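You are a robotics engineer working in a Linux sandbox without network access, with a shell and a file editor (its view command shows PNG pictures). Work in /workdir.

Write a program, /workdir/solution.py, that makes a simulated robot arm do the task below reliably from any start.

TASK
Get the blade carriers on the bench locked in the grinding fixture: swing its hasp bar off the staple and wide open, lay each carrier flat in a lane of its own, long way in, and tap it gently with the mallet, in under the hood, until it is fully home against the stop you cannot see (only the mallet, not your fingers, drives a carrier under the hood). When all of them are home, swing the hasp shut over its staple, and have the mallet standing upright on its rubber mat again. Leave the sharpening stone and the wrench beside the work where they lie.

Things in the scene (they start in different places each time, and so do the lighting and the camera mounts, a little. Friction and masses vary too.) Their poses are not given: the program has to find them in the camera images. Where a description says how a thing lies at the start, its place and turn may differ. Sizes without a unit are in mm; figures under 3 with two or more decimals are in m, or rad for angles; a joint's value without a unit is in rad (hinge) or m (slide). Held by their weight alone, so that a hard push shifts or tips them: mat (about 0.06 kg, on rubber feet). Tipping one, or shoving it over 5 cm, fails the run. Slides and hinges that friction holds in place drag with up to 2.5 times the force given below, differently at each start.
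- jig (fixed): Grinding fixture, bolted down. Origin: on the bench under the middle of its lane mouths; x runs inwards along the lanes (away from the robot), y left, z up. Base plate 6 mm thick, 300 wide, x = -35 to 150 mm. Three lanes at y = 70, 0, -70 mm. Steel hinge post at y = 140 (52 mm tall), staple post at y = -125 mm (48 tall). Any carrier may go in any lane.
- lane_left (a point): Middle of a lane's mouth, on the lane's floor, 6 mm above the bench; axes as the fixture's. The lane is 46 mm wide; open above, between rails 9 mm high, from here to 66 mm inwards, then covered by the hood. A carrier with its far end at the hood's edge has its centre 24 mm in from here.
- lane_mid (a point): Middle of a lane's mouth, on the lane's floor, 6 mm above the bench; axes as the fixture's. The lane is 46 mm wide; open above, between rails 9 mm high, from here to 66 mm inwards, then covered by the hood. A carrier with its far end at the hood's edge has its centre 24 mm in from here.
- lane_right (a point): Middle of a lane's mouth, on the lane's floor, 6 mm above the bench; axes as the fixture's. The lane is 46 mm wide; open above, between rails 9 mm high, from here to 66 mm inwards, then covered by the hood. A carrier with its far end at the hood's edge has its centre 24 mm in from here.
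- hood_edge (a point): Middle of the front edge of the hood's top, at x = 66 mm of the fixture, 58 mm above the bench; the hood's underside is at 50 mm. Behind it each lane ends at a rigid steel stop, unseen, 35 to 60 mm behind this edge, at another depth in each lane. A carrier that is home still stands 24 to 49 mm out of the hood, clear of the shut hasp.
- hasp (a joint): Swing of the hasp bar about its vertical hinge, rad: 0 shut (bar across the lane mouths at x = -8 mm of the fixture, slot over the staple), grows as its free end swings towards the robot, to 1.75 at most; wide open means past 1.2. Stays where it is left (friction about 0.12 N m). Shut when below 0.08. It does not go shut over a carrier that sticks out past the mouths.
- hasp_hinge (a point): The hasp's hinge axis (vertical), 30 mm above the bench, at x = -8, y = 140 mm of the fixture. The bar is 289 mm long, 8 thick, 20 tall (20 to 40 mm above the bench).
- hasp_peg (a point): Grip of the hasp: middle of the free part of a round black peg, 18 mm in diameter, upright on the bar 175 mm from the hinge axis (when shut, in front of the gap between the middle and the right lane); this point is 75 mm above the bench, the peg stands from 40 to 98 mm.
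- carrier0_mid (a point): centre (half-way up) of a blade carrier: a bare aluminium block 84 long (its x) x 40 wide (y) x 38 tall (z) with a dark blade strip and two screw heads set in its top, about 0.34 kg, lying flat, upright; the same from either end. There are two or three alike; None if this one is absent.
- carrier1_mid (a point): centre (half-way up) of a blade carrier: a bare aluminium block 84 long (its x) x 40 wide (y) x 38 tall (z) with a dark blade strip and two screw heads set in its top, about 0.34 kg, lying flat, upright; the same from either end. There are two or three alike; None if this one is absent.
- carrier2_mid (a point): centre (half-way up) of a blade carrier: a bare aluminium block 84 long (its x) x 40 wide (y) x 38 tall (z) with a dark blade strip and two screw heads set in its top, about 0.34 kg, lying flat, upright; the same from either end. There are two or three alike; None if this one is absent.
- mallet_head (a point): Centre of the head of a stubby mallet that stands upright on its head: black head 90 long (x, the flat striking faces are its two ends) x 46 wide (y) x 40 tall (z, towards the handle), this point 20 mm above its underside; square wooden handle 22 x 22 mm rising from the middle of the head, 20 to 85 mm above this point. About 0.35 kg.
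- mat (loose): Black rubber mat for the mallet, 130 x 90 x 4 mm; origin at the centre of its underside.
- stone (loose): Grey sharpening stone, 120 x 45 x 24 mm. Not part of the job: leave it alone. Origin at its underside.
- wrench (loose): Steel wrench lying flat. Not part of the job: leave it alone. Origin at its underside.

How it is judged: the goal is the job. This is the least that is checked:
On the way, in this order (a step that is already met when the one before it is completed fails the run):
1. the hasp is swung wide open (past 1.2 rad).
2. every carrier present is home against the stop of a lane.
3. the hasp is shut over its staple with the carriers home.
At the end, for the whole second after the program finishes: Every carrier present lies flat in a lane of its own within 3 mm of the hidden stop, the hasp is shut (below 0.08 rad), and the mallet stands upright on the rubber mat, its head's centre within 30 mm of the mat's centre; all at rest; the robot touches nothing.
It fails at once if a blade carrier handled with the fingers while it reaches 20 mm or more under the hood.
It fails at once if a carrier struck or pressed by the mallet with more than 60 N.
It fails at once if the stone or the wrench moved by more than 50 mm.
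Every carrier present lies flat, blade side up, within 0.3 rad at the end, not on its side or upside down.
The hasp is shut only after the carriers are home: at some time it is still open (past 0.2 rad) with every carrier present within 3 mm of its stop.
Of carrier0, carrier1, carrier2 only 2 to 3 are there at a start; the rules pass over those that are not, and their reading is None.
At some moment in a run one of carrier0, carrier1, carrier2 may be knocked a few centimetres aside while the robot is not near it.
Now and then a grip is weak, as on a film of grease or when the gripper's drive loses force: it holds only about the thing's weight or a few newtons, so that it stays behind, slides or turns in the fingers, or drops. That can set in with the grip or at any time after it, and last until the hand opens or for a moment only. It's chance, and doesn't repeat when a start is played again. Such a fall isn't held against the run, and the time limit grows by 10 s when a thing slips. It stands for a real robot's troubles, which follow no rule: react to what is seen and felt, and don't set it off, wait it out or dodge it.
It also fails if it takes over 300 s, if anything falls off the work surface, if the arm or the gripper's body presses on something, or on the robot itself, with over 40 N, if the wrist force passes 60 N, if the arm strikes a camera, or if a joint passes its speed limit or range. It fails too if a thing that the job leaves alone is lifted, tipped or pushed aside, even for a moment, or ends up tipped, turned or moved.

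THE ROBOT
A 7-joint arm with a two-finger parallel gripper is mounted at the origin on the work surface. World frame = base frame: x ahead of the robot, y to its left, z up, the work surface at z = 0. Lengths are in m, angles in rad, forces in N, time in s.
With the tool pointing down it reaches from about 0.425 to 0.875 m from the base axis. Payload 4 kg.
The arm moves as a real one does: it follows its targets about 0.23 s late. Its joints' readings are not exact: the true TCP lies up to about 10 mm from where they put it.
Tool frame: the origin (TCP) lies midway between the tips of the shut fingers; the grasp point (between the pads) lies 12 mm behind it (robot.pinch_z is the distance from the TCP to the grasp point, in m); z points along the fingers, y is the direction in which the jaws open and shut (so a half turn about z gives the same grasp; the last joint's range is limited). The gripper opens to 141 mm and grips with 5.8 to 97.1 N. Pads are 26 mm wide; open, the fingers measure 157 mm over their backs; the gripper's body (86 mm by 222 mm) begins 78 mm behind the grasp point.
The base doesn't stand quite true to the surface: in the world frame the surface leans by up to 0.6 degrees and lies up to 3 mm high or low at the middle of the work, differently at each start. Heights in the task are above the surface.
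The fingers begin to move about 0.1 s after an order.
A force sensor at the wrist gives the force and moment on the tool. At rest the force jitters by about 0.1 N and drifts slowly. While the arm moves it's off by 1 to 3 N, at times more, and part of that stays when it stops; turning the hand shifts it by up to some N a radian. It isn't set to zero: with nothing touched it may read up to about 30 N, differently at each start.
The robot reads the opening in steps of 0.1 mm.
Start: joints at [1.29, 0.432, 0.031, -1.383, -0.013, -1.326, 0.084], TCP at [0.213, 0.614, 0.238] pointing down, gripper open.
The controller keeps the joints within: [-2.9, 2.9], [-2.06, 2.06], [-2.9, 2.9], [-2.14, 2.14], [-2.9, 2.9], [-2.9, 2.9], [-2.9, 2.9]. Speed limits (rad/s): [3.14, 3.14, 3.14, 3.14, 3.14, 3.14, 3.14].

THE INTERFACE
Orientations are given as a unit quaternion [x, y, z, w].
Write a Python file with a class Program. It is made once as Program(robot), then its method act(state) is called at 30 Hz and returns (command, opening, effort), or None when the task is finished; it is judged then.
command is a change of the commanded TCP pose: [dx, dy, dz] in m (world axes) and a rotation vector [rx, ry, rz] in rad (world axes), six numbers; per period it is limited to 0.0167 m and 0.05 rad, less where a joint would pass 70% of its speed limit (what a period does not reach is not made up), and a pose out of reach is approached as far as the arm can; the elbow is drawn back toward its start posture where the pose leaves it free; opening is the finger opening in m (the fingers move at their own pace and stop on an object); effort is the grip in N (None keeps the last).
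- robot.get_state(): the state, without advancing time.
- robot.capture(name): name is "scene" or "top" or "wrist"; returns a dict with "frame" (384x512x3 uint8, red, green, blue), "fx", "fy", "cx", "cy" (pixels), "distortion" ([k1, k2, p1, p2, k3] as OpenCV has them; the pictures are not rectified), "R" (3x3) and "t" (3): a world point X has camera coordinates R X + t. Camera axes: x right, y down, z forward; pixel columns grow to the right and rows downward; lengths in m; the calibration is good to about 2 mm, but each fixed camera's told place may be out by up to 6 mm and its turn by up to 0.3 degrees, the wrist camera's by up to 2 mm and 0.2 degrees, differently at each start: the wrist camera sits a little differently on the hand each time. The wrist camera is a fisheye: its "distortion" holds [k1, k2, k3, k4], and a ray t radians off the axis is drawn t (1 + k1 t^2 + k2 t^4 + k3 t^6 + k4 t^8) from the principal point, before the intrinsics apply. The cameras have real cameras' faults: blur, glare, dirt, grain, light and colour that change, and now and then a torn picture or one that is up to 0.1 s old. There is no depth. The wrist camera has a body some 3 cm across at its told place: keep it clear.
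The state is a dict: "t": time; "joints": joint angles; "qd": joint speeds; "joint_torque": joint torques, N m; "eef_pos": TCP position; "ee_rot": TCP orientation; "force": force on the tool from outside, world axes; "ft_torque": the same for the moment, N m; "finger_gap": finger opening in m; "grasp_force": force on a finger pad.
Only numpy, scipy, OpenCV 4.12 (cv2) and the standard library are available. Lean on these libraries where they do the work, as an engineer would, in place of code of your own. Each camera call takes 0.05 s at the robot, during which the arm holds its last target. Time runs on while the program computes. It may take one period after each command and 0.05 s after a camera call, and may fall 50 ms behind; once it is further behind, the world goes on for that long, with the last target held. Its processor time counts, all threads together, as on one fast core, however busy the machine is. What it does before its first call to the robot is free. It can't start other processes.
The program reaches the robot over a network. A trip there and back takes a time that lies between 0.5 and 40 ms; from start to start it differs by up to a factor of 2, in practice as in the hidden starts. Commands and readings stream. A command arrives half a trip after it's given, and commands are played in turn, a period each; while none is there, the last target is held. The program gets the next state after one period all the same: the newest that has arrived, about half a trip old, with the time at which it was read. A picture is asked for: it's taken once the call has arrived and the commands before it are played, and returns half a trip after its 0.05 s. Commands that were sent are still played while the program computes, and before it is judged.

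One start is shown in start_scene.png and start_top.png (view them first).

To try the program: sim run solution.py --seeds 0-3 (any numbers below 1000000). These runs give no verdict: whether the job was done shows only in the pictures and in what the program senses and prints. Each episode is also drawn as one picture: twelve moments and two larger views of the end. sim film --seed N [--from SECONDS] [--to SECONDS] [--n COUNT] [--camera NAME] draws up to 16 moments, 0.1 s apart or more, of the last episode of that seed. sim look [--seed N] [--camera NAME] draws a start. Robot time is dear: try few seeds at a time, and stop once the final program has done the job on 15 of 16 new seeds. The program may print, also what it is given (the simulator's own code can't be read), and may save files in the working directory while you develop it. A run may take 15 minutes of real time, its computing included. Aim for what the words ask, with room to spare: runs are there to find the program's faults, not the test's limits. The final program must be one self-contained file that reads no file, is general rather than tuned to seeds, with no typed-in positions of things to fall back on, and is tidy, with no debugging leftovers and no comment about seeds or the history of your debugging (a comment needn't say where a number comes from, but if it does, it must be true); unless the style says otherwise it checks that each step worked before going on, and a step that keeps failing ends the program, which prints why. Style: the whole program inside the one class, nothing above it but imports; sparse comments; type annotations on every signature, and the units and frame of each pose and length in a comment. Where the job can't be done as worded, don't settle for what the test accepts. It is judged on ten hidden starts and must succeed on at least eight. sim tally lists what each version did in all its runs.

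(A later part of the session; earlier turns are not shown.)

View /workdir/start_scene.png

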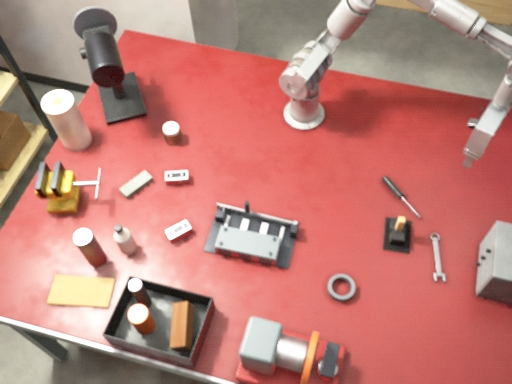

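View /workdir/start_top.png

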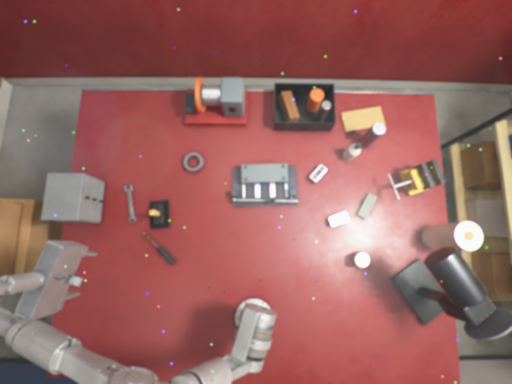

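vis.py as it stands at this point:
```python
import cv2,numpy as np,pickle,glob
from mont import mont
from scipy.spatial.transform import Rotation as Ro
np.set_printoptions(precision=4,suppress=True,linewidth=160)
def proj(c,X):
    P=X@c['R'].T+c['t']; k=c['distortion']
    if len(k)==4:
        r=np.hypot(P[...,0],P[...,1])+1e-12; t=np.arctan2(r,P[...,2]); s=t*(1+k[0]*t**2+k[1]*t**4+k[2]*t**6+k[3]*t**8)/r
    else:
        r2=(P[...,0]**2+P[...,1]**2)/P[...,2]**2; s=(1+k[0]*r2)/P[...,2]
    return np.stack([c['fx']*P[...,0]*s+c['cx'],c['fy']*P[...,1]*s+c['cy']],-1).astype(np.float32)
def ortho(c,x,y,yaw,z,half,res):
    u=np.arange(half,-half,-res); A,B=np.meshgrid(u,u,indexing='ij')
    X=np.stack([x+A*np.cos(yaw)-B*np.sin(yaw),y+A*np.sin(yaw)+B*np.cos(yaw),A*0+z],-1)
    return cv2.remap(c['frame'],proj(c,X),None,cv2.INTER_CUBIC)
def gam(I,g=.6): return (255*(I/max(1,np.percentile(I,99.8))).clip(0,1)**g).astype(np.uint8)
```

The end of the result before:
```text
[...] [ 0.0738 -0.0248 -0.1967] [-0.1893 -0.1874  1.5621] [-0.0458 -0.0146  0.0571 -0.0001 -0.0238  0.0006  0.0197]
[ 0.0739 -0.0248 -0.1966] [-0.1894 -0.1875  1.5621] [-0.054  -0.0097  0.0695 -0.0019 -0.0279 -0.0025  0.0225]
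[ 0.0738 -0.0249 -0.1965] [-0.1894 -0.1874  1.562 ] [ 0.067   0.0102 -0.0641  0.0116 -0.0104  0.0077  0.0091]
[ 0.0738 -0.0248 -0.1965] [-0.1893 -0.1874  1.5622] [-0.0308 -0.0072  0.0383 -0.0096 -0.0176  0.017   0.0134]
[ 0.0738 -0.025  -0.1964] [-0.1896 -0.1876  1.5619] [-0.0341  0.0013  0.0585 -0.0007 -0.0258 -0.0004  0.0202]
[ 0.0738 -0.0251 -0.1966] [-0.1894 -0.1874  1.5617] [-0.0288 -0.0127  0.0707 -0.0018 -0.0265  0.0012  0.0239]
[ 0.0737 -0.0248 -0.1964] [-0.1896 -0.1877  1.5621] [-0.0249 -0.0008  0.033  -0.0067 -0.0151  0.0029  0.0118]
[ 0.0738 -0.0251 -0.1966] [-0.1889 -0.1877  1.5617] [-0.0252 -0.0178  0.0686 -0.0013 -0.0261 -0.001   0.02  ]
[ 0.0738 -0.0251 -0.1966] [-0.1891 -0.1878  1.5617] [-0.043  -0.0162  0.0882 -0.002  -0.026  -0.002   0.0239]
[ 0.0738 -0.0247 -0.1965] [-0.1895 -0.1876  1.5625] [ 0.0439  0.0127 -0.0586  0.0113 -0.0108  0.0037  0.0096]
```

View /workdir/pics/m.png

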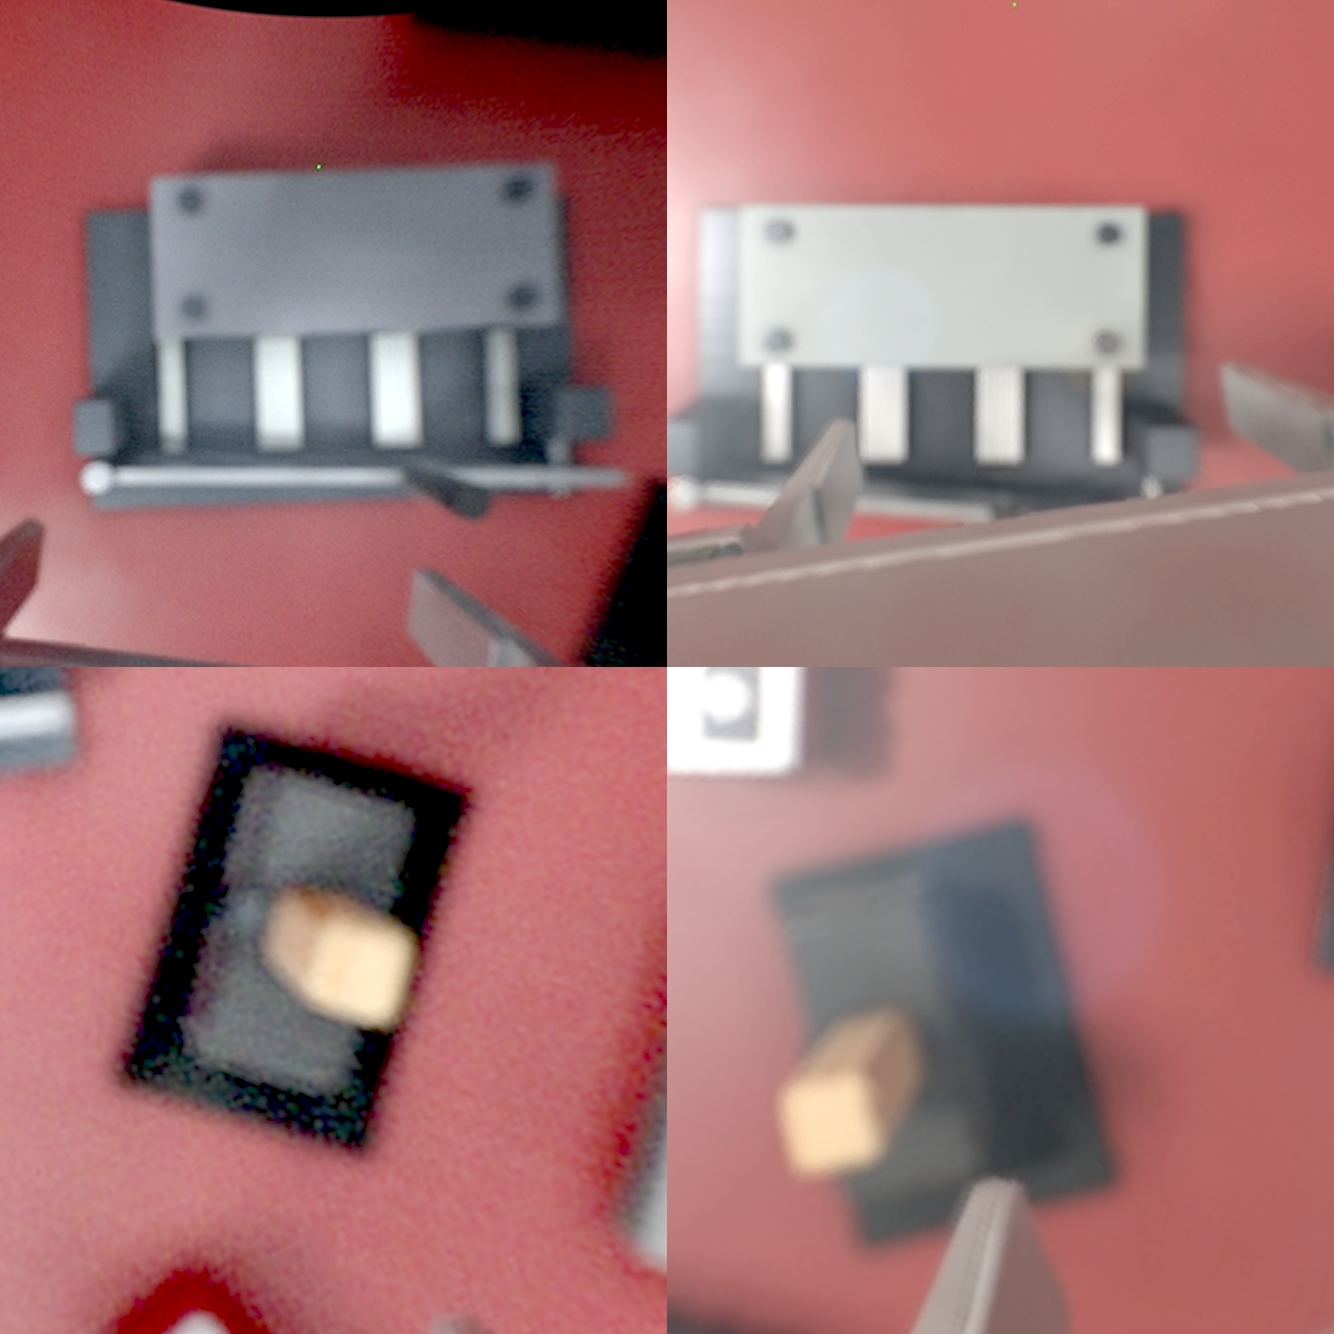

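```bash
cd /workdir; for s in 4 5 6 7 8 9 10 11 12; do sim look --seed $s --camera top >/dev/null; done; ls pics; python3 -c "
from vis import *
import os
F=sorted(glob.glob('pics/look_*'),key=os.path.getmtime)[-9:]
mont([cv2.resize(cv2.imread(f)[110:290,110:400,::-1],None,fx=2,fy=2,interpolation=cv2.INTER_CUBIC) for f in F],'pics/m1.png')
A,B=[pickle.load(open(f,'rb')) for f in sorted(glob.glob('data/sv*'))]
def back(c,u,v,z):
    K=np.array([[c['fx'],0,c['cx']],[0,c['fy'],c['cy']],[0,0,1]])
    d=c['R'].T@np.r_[cv2.fisheye.undistortPoints(np.array([[[u,v]]],float),K,c['distortion']).ravel(),1]; o=-c['R'].T@c['t']
    return o+d*(z-o[2])/d[2]
I=[]
for c,u,v,a in [(A[3],245,154,.4+.6),(A[2],257,152,.8+1.72),(B[7],178,164,-.8+1),(B[6],331,158,-.4+.42),(B[3],190,100,0),(B[7],285,236,-.8+.66)]:
    p=back(c,u,v,.038);print(p); I.append(gam(ortho(c,p[0],p[1],a,.038,.06,.0003),.8))
print(back(B[7],108,48,0),back(A[7],326,248,.06),back(A[7],320,235,0))
mont(I,'pics/m.png')
"
```

View /workdir/pics/m.png

View /workdir/pics/m1.png

```text
film_3_1.png
film_3_2.png
look_1.png
look_10.png
look_11.png
look_12.png
look_13.png
look_14.png
look_2.png
look_3.png
look_4.png
look_5.png
look_6.png
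look_7.png
look_8.png
look_9.png
m.png
m0.png
m1.png
[0.5492 0.2698 0.038 ]
[0.4152 0.4494 0.038 ]
[ 0.5164 -0.327   0.038 ]
[ 0.521  -0.3226  0.038 ]
[0.5905 0.3797 0.038 ]
[ 0.3147 -0.3611  0.038 ]
[ 0.8054 -0.3802  0.    ] [ 0.261  -0.3983  0.06  ] [ 0.2552 -0.4014  0.    ]
```

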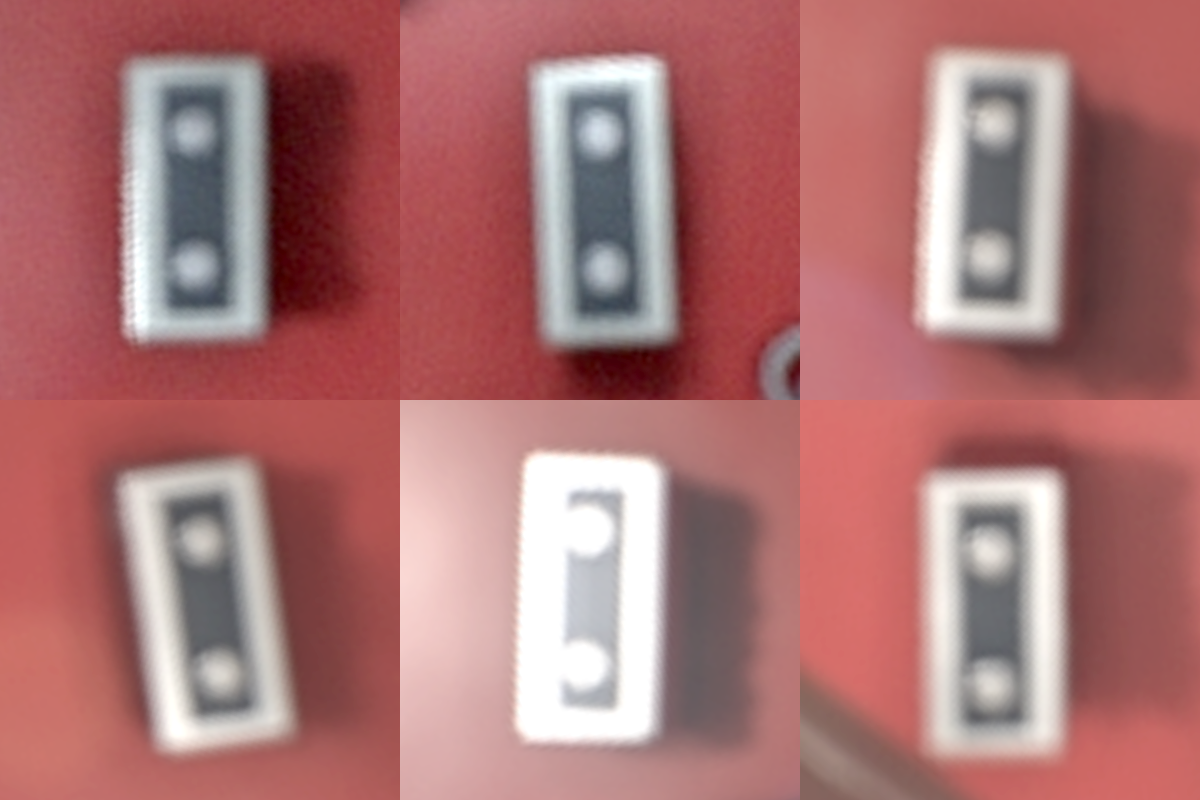

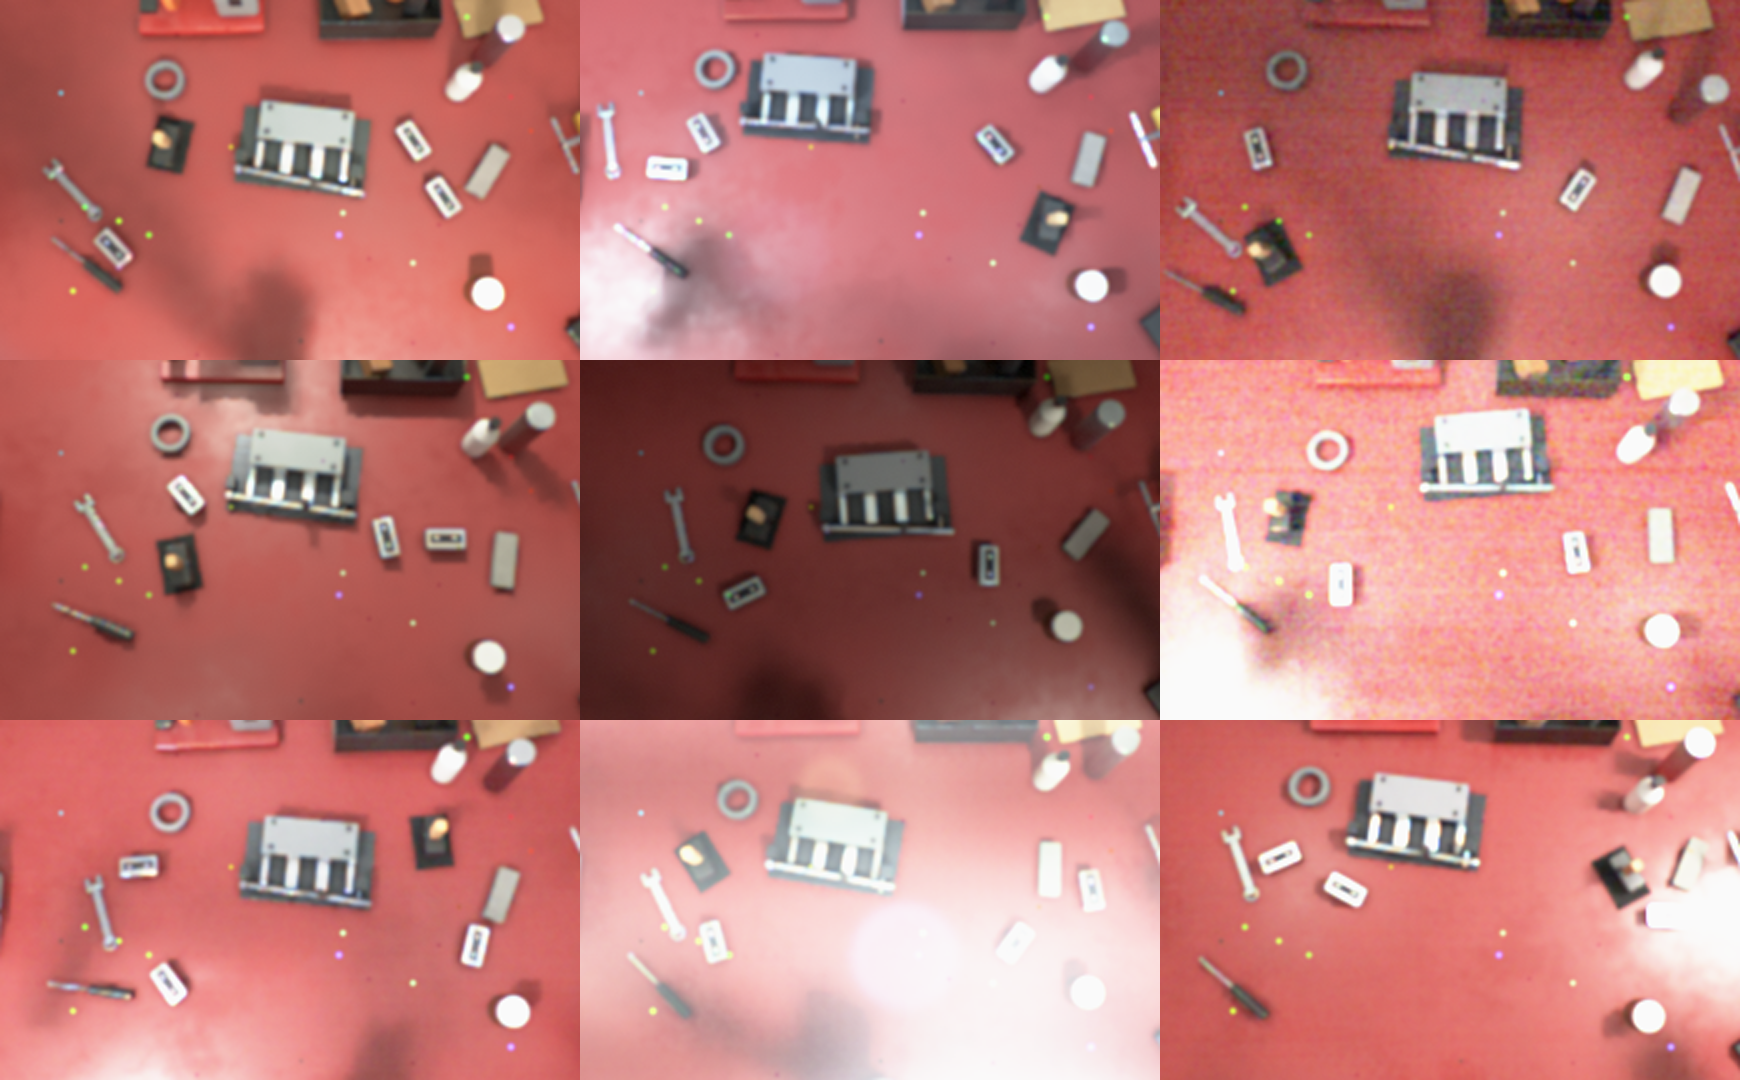

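```bash
cd /workdir; cat > head.txt <<'E'
from typing import Any, Callable, Generator, Optional, Sequence

import cv2
import numpy as np
from scipy.optimize import least_squares
from scipy.spatial.transform import Rotation


class Program:
    """Opens the hasp, lays the carriers in the lanes, taps them home and shuts the hasp.

    Units: m, rad, N, s. Everything is in the world frame unless a comment names another.
    A thing's pose is [x, y, z, yaw] of its origin, which lies on its underside.
    A hand pose is [x, y, z, yaw, pitch] of the TCP; yaw is the heading of the tool's x axis (the
    camera's side), pitch a turn about the jaw axis, 0 for straight down.
    Methods that move the robot are generators that yield one command per period.
    """

    RATE = 30
    # Fixture frame, m.
    LANES = (0.07, 0.0, -0.07)
    FLOOR_Z, RAIL_Z, HOOD_X = 0.006, 0.015, 0.066
    HINGE, PEG_RADIUS, PEG_GRIP_Z = (-0.008, 0.140), 0.175, 0.062
    LAY_X = 0.019  # a carrier's centre as laid
    HOME_X = (0.017, 0.042)  # range of a home carrier's rear end
    HASP_OPEN = 1.5  # rad
    # Each thing's own frame, m; a GRIP_Z is the TCP's height.
    CARRIER_HALF, CARRIER_TOP, CARRIER_GRIP_Z = 0.042, 0.038, 0.018
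    HEAD_HALF, HEAD_TOP, HANDLE_TOP, MALLET_GRIP_Z = 0.045, 0.040, 0.105, 0.047
    MAT_TOP = 0.004
    # TCP height above the bench at which empty fingers clear all the work, m.
    CLEAR_Z = 0.135
    RED, GREEN = 0, 1

    def __init__(self, robot: Any) -> None:
        cv2.setNumThreads(1)
        self.robot = robot
        self.make_models()
        self.state: dict = {}
        self.forces: list = []
        self.hand = np.zeros(5)  # commanded hand pose
        self.opening, self.effort = 0.14, 40.0
        self.jig, self.mat, self.mallet = np.zeros(4), np.zeros(4), np.zeros(4)
        self.lens = np.zeros(3)  # wrist camera's place, tool frame
        self.job = self.run()

    def act(self, state: dict) -> Optional[tuple]:
        self.state = state
        self.forces.append(np.array(state["force"]))
        try:
            return next(self.job, None)
        except RuntimeError as error:
            print(f"Stopped at {state['t']:.0f} s: {error}")
            return None

E
cat > vision.txt <<'E'
    # ---------------------------------------------------------------- geometry

    @staticmethod
    def turn(yaw: float) -> np.ndarray:
        c, s = np.cos(yaw), np.sin(yaw)
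        return np.array([[c, -s, 0.0], [s, c, 0.0], [0.0, 0.0, 1.0]])

    def to_world(self, pose: np.ndarray, points: Any) -> np.ndarray:
        return np.asarray(points) @ self.turn(pose[3]).T + pose[:3]

    def to_local(self, pose: np.ndarray, points: np.ndarray) -> np.ndarray:
        return (points - pose[:3]) @ self.turn(pose[3])

    @staticmethod
    def nearest(yaw: float, wanted: float, period: float = np.pi) -> float:
        return yaw - period * round((yaw - wanted) / period)

    @staticmethod
    def bearing(point: np.ndarray) -> float:
        return float(np.arctan2(point[1], point[0]))

    # ---------------------------------------------------------------- vision

    @staticmethod
    def outline(box: Sequence[float], z: float, wall: float, sign: int = 1, step: float = 0.004,
                sides: Sequence[int] = range(4)) -> np.ndarray:
        """Edge points of the level rectangle box = (x0, x1, y0, y1), thing's frame, m.

        Rows: point, outward normal, sign (1: brighter inside), height of the wall below the edge.
        """
        rows = []
        for side in sides:
            axis, other = side // 2, 1 - side // 2
            low, high = box[2 * other] + 0.003, box[2 * other + 1] - 0.003
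            for along in np.linspace(low, high, 2 + int((high - low) / step)):
                row = np.array([0, 0, z, 0, 0, 0, sign, wall], float)
                row[axis], row[other], row[3 + axis] = box[side], along, 2 * (side % 2) - 1
                rows.append(row)
        return np.array(rows)

    def make_models(self) -> None:
        """Edges, for fitting, and patterns, lists of (box, brightness) painted in turn, for searching."""
        # Boxes are (x0, x1, y0, y1) in each thing's own frame, m.
        def box(length: float, width: float, x: float = 0.0) -> tuple:
            return x - length / 2, x + length / 2, -width / 2, width / 2

        rails = [(0, 0.058, *y) for y in ((0.093, 0.105), (0.023, 0.047), (-0.047, -0.023), (-0.105, -0.093))]
        hood, plate = (0.066, 0.150, -0.105, 0.105), (-0.035, 0.150, -0.150, 0.150)
        block, strip = box(0.084, 0.040), box(0.067, 0.019)
        mat, head, handle = box(0.130, 0.090), box(0.090, 0.046), box(0.022, 0.022)
        self.jig_edges = np.vstack([self.outline(r, self.RAIL_Z, 0.004, sides=(0, 2, 3)) for r in rails]
                                   + [self.outline(hood, 0.058, 0.008, step=0.008)])
        self.carrier_edges = np.vstack([self.outline(block, self.CARRIER_TOP, self.CARRIER_TOP),
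                                        self.outline(strip, self.CARRIER_TOP, 0, -1, 0.003)])
        self.mat_edges = self.outline(mat, self.MAT_TOP, 0, -1)
        self.handle_edges = self.outline(handle, self.HANDLE_TOP, 0.02, step=0.0015)
        self.head_edges = self.outline(head, self.HEAD_TOP, 0)
        self.jig_pattern = [(plate, 0.1), (hood, 0.7), ((-0.02, -0.008, -0.145, 0.145), 0.5)] + [(r, 1) for r in rails]
        top = [(block, 1), (strip, 0.25)] + [(box(0.011, 0.011, x), 0.9) for x in (-0.02, 0.02)]
        self.carrier_pattern = [(box(0.104, 0.060), 0.1)] + top
        self.tail_pattern = [((-0.051, -0.021, -0.017, 0.017), 0.1)] + top
        self.mat_pattern = [(box(0.170, 0.130), 1), (mat, 0), (box(0.03, 0.03), 0.4)]

    @staticmethod
    def project(view: dict, points: np.ndarray) -> np.ndarray:
        """Pixels of world points; far faster than OpenCV's projections, which also make Jacobians."""
        x, y, z = np.moveaxis((points @ view["R"].T + view["t"]).astype(np.float32), -1, 0)
        k = view["distortion"]
        if len(k) == 4:
            radius = np.hypot(x, y) + 1e-9
            angle = np.arctan2(radius, z)
            scale = angle * np.polyval([*k[::-1], 1], angle ** 2) / radius
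            u, v = x * scale, y * scale
        else:
            x, y = x / z, y / z
            r2 = x * x + y * y
            scale = np.polyval([k[4], k[1], k[0], 1], r2) + 2 * k[2] * y + 2 * k[3] * x
            u, v = x * scale + k[3] * r2, y * scale + k[2] * r2
        return np.stack([view["fx"] * u + view["cx"], view["fy"] * v + view["cy"]], -1).astype(np.float32)

    def capture(self, name: str = "wrist") -> dict:
        """A picture, with the camera's place ("eye") and a mask of what the gripper leaves "free"."""
        view = dict(self.robot.capture(name))
        view["eye"] = -view["R"].T @ view["t"]
        view["planes"] = cv2.split(cv2.GaussianBlur(view["frame"].astype(np.float32), (0, 0), 0.6))
        view["free"] = np.ones(view["frame"].shape[:2], np.float32)
        if name == "wrist":
            tcp, tool = self.state["eef_pos"], Rotation.from_quat(self.state["ee_rot"])
            self.lens = tool.inv().apply(view["eye"] - tcp)
            half = self.state["finger_gap"] / 2
            # Corners of the fingers and rim of the body, tool frame, m.
            for side in (-1, 1):
                finger = [(x, side * (half + y), z) for x in (-0.015, 0.015)
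                          for y, z in ((-0.002, 0.002), (0.011, 0.002), (-0.002, -0.09), (0.022, -0.09))]
                hull = cv2.convexHull(self.project(view, tool.apply(finger) + tcp).astype(np.int32))
                cv2.fillConvexPoly(view["free"], hull, 0)
            body = [(0, 312), (95, 250), (200, 257), (390, 254), (480, 238), (512, 255), (512, 384), (0, 384)]
            cv2.fillPoly(view["free"], [np.array(body, np.int32)], 0)
        return view

    def sample(self, view: dict, channel: int, points: np.ndarray) -> tuple:
        """Brightness and visibility at a 2-D array of world points."""
        pixels = self.project(view, points)
        values = cv2.remap(view["planes"][channel], pixels, None, cv2.INTER_LINEAR, borderMode=cv2.BORDER_REPLICATE)
        return values, cv2.remap(view["free"], pixels, None, cv2.INTER_NEAREST) > 0

    def search(self, views: list, pattern: list, channel: int, centre: np.ndarray, span: Sequence[float],
               yaws: Sequence[float], cell: float, count: int = 1) -> list:
        """Best matches, as (score, [x, y, z, yaw]), of a pattern on the level plane through the pose centre.

        span (half sizes, m) and yaws are in centre's frame; cell is the resolution, m.
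        """
        x0, x1, y0, y1 = pattern[0][0]
        middle = np.array([(x0 + x1) / 2, (y0 + y1) / 2, 0])
        pad = int(np.hypot(x1 - x0, y1 - y0) / 2 / cell) + 1

        def grid(nx: int, ny: int) -> np.ndarray:
            return np.moveaxis(np.mgrid[-nx:nx + 1, -ny:ny + 1, 0:1][..., 0], 0, -1) * cell

        points = self.to_world(centre, grid(int(span[0] / cell) + pad, int(span[1] / cell) + pad))
        inner = points[pad:-pad, pad:-pad]
        layers = []
        for view in views:
            image, free = self.sample(view, channel, points)
            ray = inner - view["eye"]
            steepness = ray[..., 2] ** 2 / (ray ** 2).sum(-1)
            seen = cv2.blur(free.astype(np.float32), (pad + 1, pad + 1))[pad:-pad, pad:-pad]
            sharpness = min(1.0, cell * view["fx"] / view["eye"][2])
            layers.append((image - image.mean(), (seen ** 4 * steepness ** 4 * sharpness).astype(np.float32)))
        total = sum(weight for _, weight in layers) + 0.02
        scores = []
        for yaw in yaws:
            x, y, _ = np.moveaxis(grid(pad, pad) @ self.turn(yaw) + middle, -1, 0)
            covers = [np.clip(np.minimum.reduce([x - b[0], b[1] - x, y - b[2], b[3] - y]) / max(cell, 0.003) + 0.5, 0, 1)
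                      for b, _ in pattern]
            template = np.full(x.shape, pattern[0][1], np.float32)
            for cover, (_, value) in zip(covers, pattern):
                template += cover * (value - template)
            mask = (covers[0] > 0.5).astype(np.float32)
            template = (template - template[mask > 0].mean()) * mask
            template /= np.linalg.norm(template)
            score = 0
            for image, weight in layers:
                product, first, second = (cv2.matchTemplate(a, b, cv2.TM_CCORR)
                                          for a, b in ((image, template), (image, mask), (image * image, mask)))
                # Normalised correlation, with a noise floor so that blank patches score low.
                spread = np.maximum(second - first ** 2 / mask.sum(), 0) + 9 * mask.sum()
                score = score + weight * product / np.sqrt(spread)
            scores.append(score / total)
        best, which = np.max(scores, 0), np.argmax(scores, 0)
        found = []
        for _ in range(count):
            peak = np.unravel_index(best.argmax(), best.shape)
            yaw = centre[3] + yaws[which[peak]]
            found.append((float(best[peak]), np.r_[inner[peak] - self.turn(yaw) @ middle, yaw]))
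            best[np.linalg.norm(inner - inner[peak], axis=-1) < 0.042] = -1
        return found

    def fit(self, views: list, edges: np.ndarray, channel: int, guess: np.ndarray,
            z_doubt: float = 0.004) -> tuple:
        """Pose that lays the edges on those seen, and the share of them found in the last view."""
        pose = np.r_[guess, 0.0]  # the fifth number is how far bright areas bleed outwards, m
        share = 0.0
        for reach in (0.006, 0.004, 0.003):
            offsets = np.arange(-reach - 0.001, reach + 0.0011, 0.00025)
            parts = []
            for view in views:
                points, normals = self.to_world(pose, edges[:, :3]), edges[:, 3:6] @ self.turn(pose[3]).T
                values, free = self.sample(view, channel, points[:, None] + normals[:, None] * offsets[:, None])
                drop = cv2.blur(values[:, :-8] - values[:, 8:], (5, 1)) * edges[:, 6:7]
                peak, ray = drop.argmax(1), view["eye"] - points
                wall_seen = (ray * normals).sum(1) / ray[:, 2] * edges[:, 7]
                usable = free.all(1) & (wall_seen < 0.001)
                good = usable & (drop.max(1) > 3) & (peak > 0) & (peak < drop.shape[1] - 1)
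                hits = points + normals * offsets[peak + 4, None]
                parts.append(np.c_[edges[:, :7], hits, ray / ray[:, 2:]][good])
            data = np.vstack(parts)
            if good.sum() < 10:
                return guess, 0.0

            def misfit(p: np.ndarray) -> np.ndarray:
                model = self.to_world(p, data[:, :3])
                seen = data[:, 7:10] + data[:, 10:13] * (model[:, 2:] - data[:, 9:10])
                across = ((seen - model) @ self.turn(p[3]) * data[:, 3:6]).sum(1) - p[4] * data[:, 6]
                priors = np.repeat([(p[2] - guess[2]) / z_doubt, p[4] / 0.0007], 16) / 4
                return np.r_[priors, across / 0.0006]

            result = least_squares(misfit, pose, loss="cauchy", x_scale=[1, 1, 1, 20, 1], ftol=1e-4,
                                   f_scale=reach / 0.003, max_nfev=25)
            pose = result.x
            share = float((np.abs(result.fun[-good.sum():]) < 1.7).sum() / usable.sum())
        return pose[:4], share

E
cat > t1.py <<'E'
from vis import *
import time
exec(open('head.txt').read()+open('vision.txt').read()+'    def run(self): pass\n')
class R:
    def capture(s,n): return s.c
def load(P,c):
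    P.robot.c=c;P.state=c['st'];return P.capture(c['name'])
def draw(P,v,items):
    I=gam(v['frame']); I[v['free']==0]//=2; I=cv2.resize(I,None,fx=2,fy=2)
    for e,p in items:
        for u in P.project(v,P.to_world(p,e[:,:3])): cv2.circle(I,(int(u[0]*2+1),int(u[1]*2+1)),1,(0,255,0),-1)
    return I
if __name__=='__main__':
  out=[]
  for f in sorted(glob.glob('data/sv*')):
    P=Program(R()); V=[load(P,c) for c in pickle.load(open(f,'rb'))]
    t=time.time()
    j=P.search(V[:8],P.jig_pattern,1,np.array([.6,0,.02,0]),(.2,.25),np.arange(-.5,.51,.05),.004,2);print(j,time.time()-t)
    C=P.search(V[:8],P.carrier_pattern,1,np.array([.48,0,.038,0]),(.32,.65),np.arange(18)*np.pi/18,.004,7);print(*C,time.time()-t,sep='\n')
    m=P.search(V[:8],P.mat_pattern,0,np.array([.48,0,.01,0]),(.32,.65),np.arange(18)*np.pi/18,.006,4);print(*m,time.time()-t,sep='\n')
    for vs in ([4],[5],[4,5],[3,6,4,5]):
        J=P.fit([V[i] for i in vs],P.jig_edges,1,j[0][1]*[1,1,0,1]);print(J)
    for s,c in C[:5]:
        vs=sorted(V[2:],key=lambda v:-np.linalg.norm(v['eye']-c[:3]))[-2:]
        print(P.fit(vs,P.carrier_edges,1,c*[1,1,0,1]),P.fit(vs[1:],P.carrier_edges,1,c*[1,1,0,1]))
    vs=sorted(V[2:],key=lambda v:-np.linalg.norm(v['eye']-m[0][1][:3]))[-1:]
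    M=P.fit(vs,P.mat_edges,0,m[0][1]*[1,1,0,1]);print(M,time.time()-t)
    out+=[draw(P,V[5],[(P.jig_edges,J[0])]),draw(P,vs[0],[(P.mat_edges,M[0])])]
  mont(out,'pics/m.png',2)
E
OMP_NUM_THREADS=1 python3 t1.py
```

View /workdir/pics/m.png

```text
[(0.6709017753601074, array([ 0.5951, -0.0686,  0.02  ,  0.15  ])), (0.45691877603530884, array([ 0.578 ,  0.0157,  0.02  , -0.35  ]))] 0.4026834964752197
(0.6463431119918823, array([0.416, 0.452, 0.038, 2.618]))
(0.6120495200157166, array([0.548 , 0.272 , 0.038 , 1.0472]))
(0.6088274121284485, array([ 0.368 , -0.264 ,  0.038 ,  0.6981]))
(0.405045747756958, array([ 0.488 , -0.44  ,  0.038 ,  2.7925]))
(0.38398727774620056, array([0.692 , 0.032 , 0.038 , 0.1745]))
(0.37845003604888916, array([ 0.716 , -0.128 ,  0.038 ,  0.1745]))
(0.32728785276412964, array([ 0.72  , -0.016 ,  0.038 ,  1.7453]))
1.0824577808380127
(0.6499694585800171, array([ 0.522 , -0.294 ,  0.01  ,  2.7925]))
(0.5981779098510742, array([0.732 , 0.348 , 0.01  , 2.9671]))
(0.5517010688781738, array([ 0.174 , -0.156 ,  0.01  ,  2.7925]))
(0.5221819877624512, array([ 0.486 , -0.438 ,  0.01  ,  2.7925]))
1.3663759231567383
(array([ 0.593 , -0.0715, -0.0027,  0.1536]), 0.6902173913043478)
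(array([ 0.5933, -0.0714, -0.0029,  0.151 ]), 0.6086956521739131)
(array([ 0.5932, -0.0715, -0.0029,  0.1528]), 0.6304347826086957)
(array([ 0.5929, -0.0712,  0.    ,  0.1502]), 0.5706521739130435)
(array([0.416 , 0.4498, 0.0032, 2.561 ]), 0.9491525423728814) (array([0.4161, 0.4502, 0.008 , 2.5632]), 0.9830508474576272)
(array([0.549 , 0.2706, 0.0022, 1.0184]), 0.7627118644067796) (array([0.549 , 0.2708, 0.0044, 1.0176]), 0.7966101694915254)
(array([ 0.3688, -0.273 ,  0.0055,  0.6744]), 0.71875) (array([ 0.3668, -0.271 ,  0.0001,  0.682 ]), 0.8857142857142857)
(array([ 0.4907, -0.4437, -0.0108,  2.8499]), 0.2796610169491525) (array([ 0.4889, -0.443 ,  0.0022,  2.8474]), 0.4322033898305085)
(array([0.6886, 0.0302, 0.0126, 0.1528]), 0.32407407407407407) (array([0.6897, 0.0305, 0.0101, 0.1577]), 0.37962962962962965)
(array([ 0.5224, -0.2957, -0.0002,  2.8559]), 0.8090909090909091) 1.6145470142364502
[(0.5998352766036987, array([ 0.4908,  0.0497,  0.02  , -0.1   ])), (0.46027109026908875, array([ 0.486 , -0.0277,  0.02  ,  0.35  ]))] 0.36372876167297363
(0.6072487235069275, array([ 0.52  , -0.324 ,  0.038 ,  0.1745]))
(0.5246663093566895, array([ 0.316 , -0.352 ,  0.038 ,  2.9671]))
(0.46529537439346313, array([0.592, 0.384, 0.038, 0.   ]))
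(0.4476436376571655, array([ 0.456 , -0.484 ,  0.038 ,  2.7925]))
(0.32524827122688293, array([ 0.22  , -0.46  ,  0.038 ,  0.8727]))
(0.3155905604362488, array([ 0.612 , -0.016 ,  0.038 ,  1.3963]))
(0.3077402710914612, array([0.604 , 0.1   , 0.038 , 1.2217]))
0.9976115226745605
(0.6976783871650696, array([0.462 , 0.324 , 0.01  , 0.3491]))
(0.5916175842285156, array([0.72  , 0.294 , 0.01  , 1.3963]))
(0.5731613636016846, array([ 0.792 , -0.492 ,  0.01  ,  1.7453]))
(0.4703027307987213, array([0.534 , 0.15  , 0.01  , 2.9671]))
1.2638890743255615
(array([ 0.4899,  0.0473, -0.0022, -0.1577]), 0.8)
(array([ 0.4895,  0.0468, -0.0057, -0.1572]), 0.630057803468208)
(array([ 0.4898,  0.0471, -0.0035, -0.1583]), 0.5755813953488372)
(array([ 0.4912,  0.047 ,  0.0046, -0.1533]), 0.4269005847953216)
(array([ 0.5189, -0.3255,  0.0009,  0.1612]), 0.7471264367816092) (array([ 0.517 , -0.3271,  0.0059,  0.1545]), 0.735632183908046)
(array([ 0.3131, -0.3606,  0.0111,  3.0147]), 0.8955223880597015) (array([ 0.3131, -0.3606,  0.0111,  3.0147]), 0.8955223880597015)
(array([ 0.5914,  0.3821,  0.005 , -0.0324]), 0.6391752577319587) (array([ 0.5908,  0.3816,  0.0017, -0.0323]), 0.8762886597938144)
(array([ 0.4482, -0.4905, -0.0158,  2.7583]), 0.31958762886597936) (array([ 0.4503, -0.4877,  0.    ,  2.7568]), 0.31958762886597936)
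(array([ 0.22  , -0.46  ,  0.    ,  0.8727]), 0.0) (array([ 0.22  , -0.46  ,  0.    ,  0.8727]), 0.0)
(array([ 0.4581,  0.3232, -0.0047,  0.2428]), 0.8105263157894737) 1.5255591869354248
```

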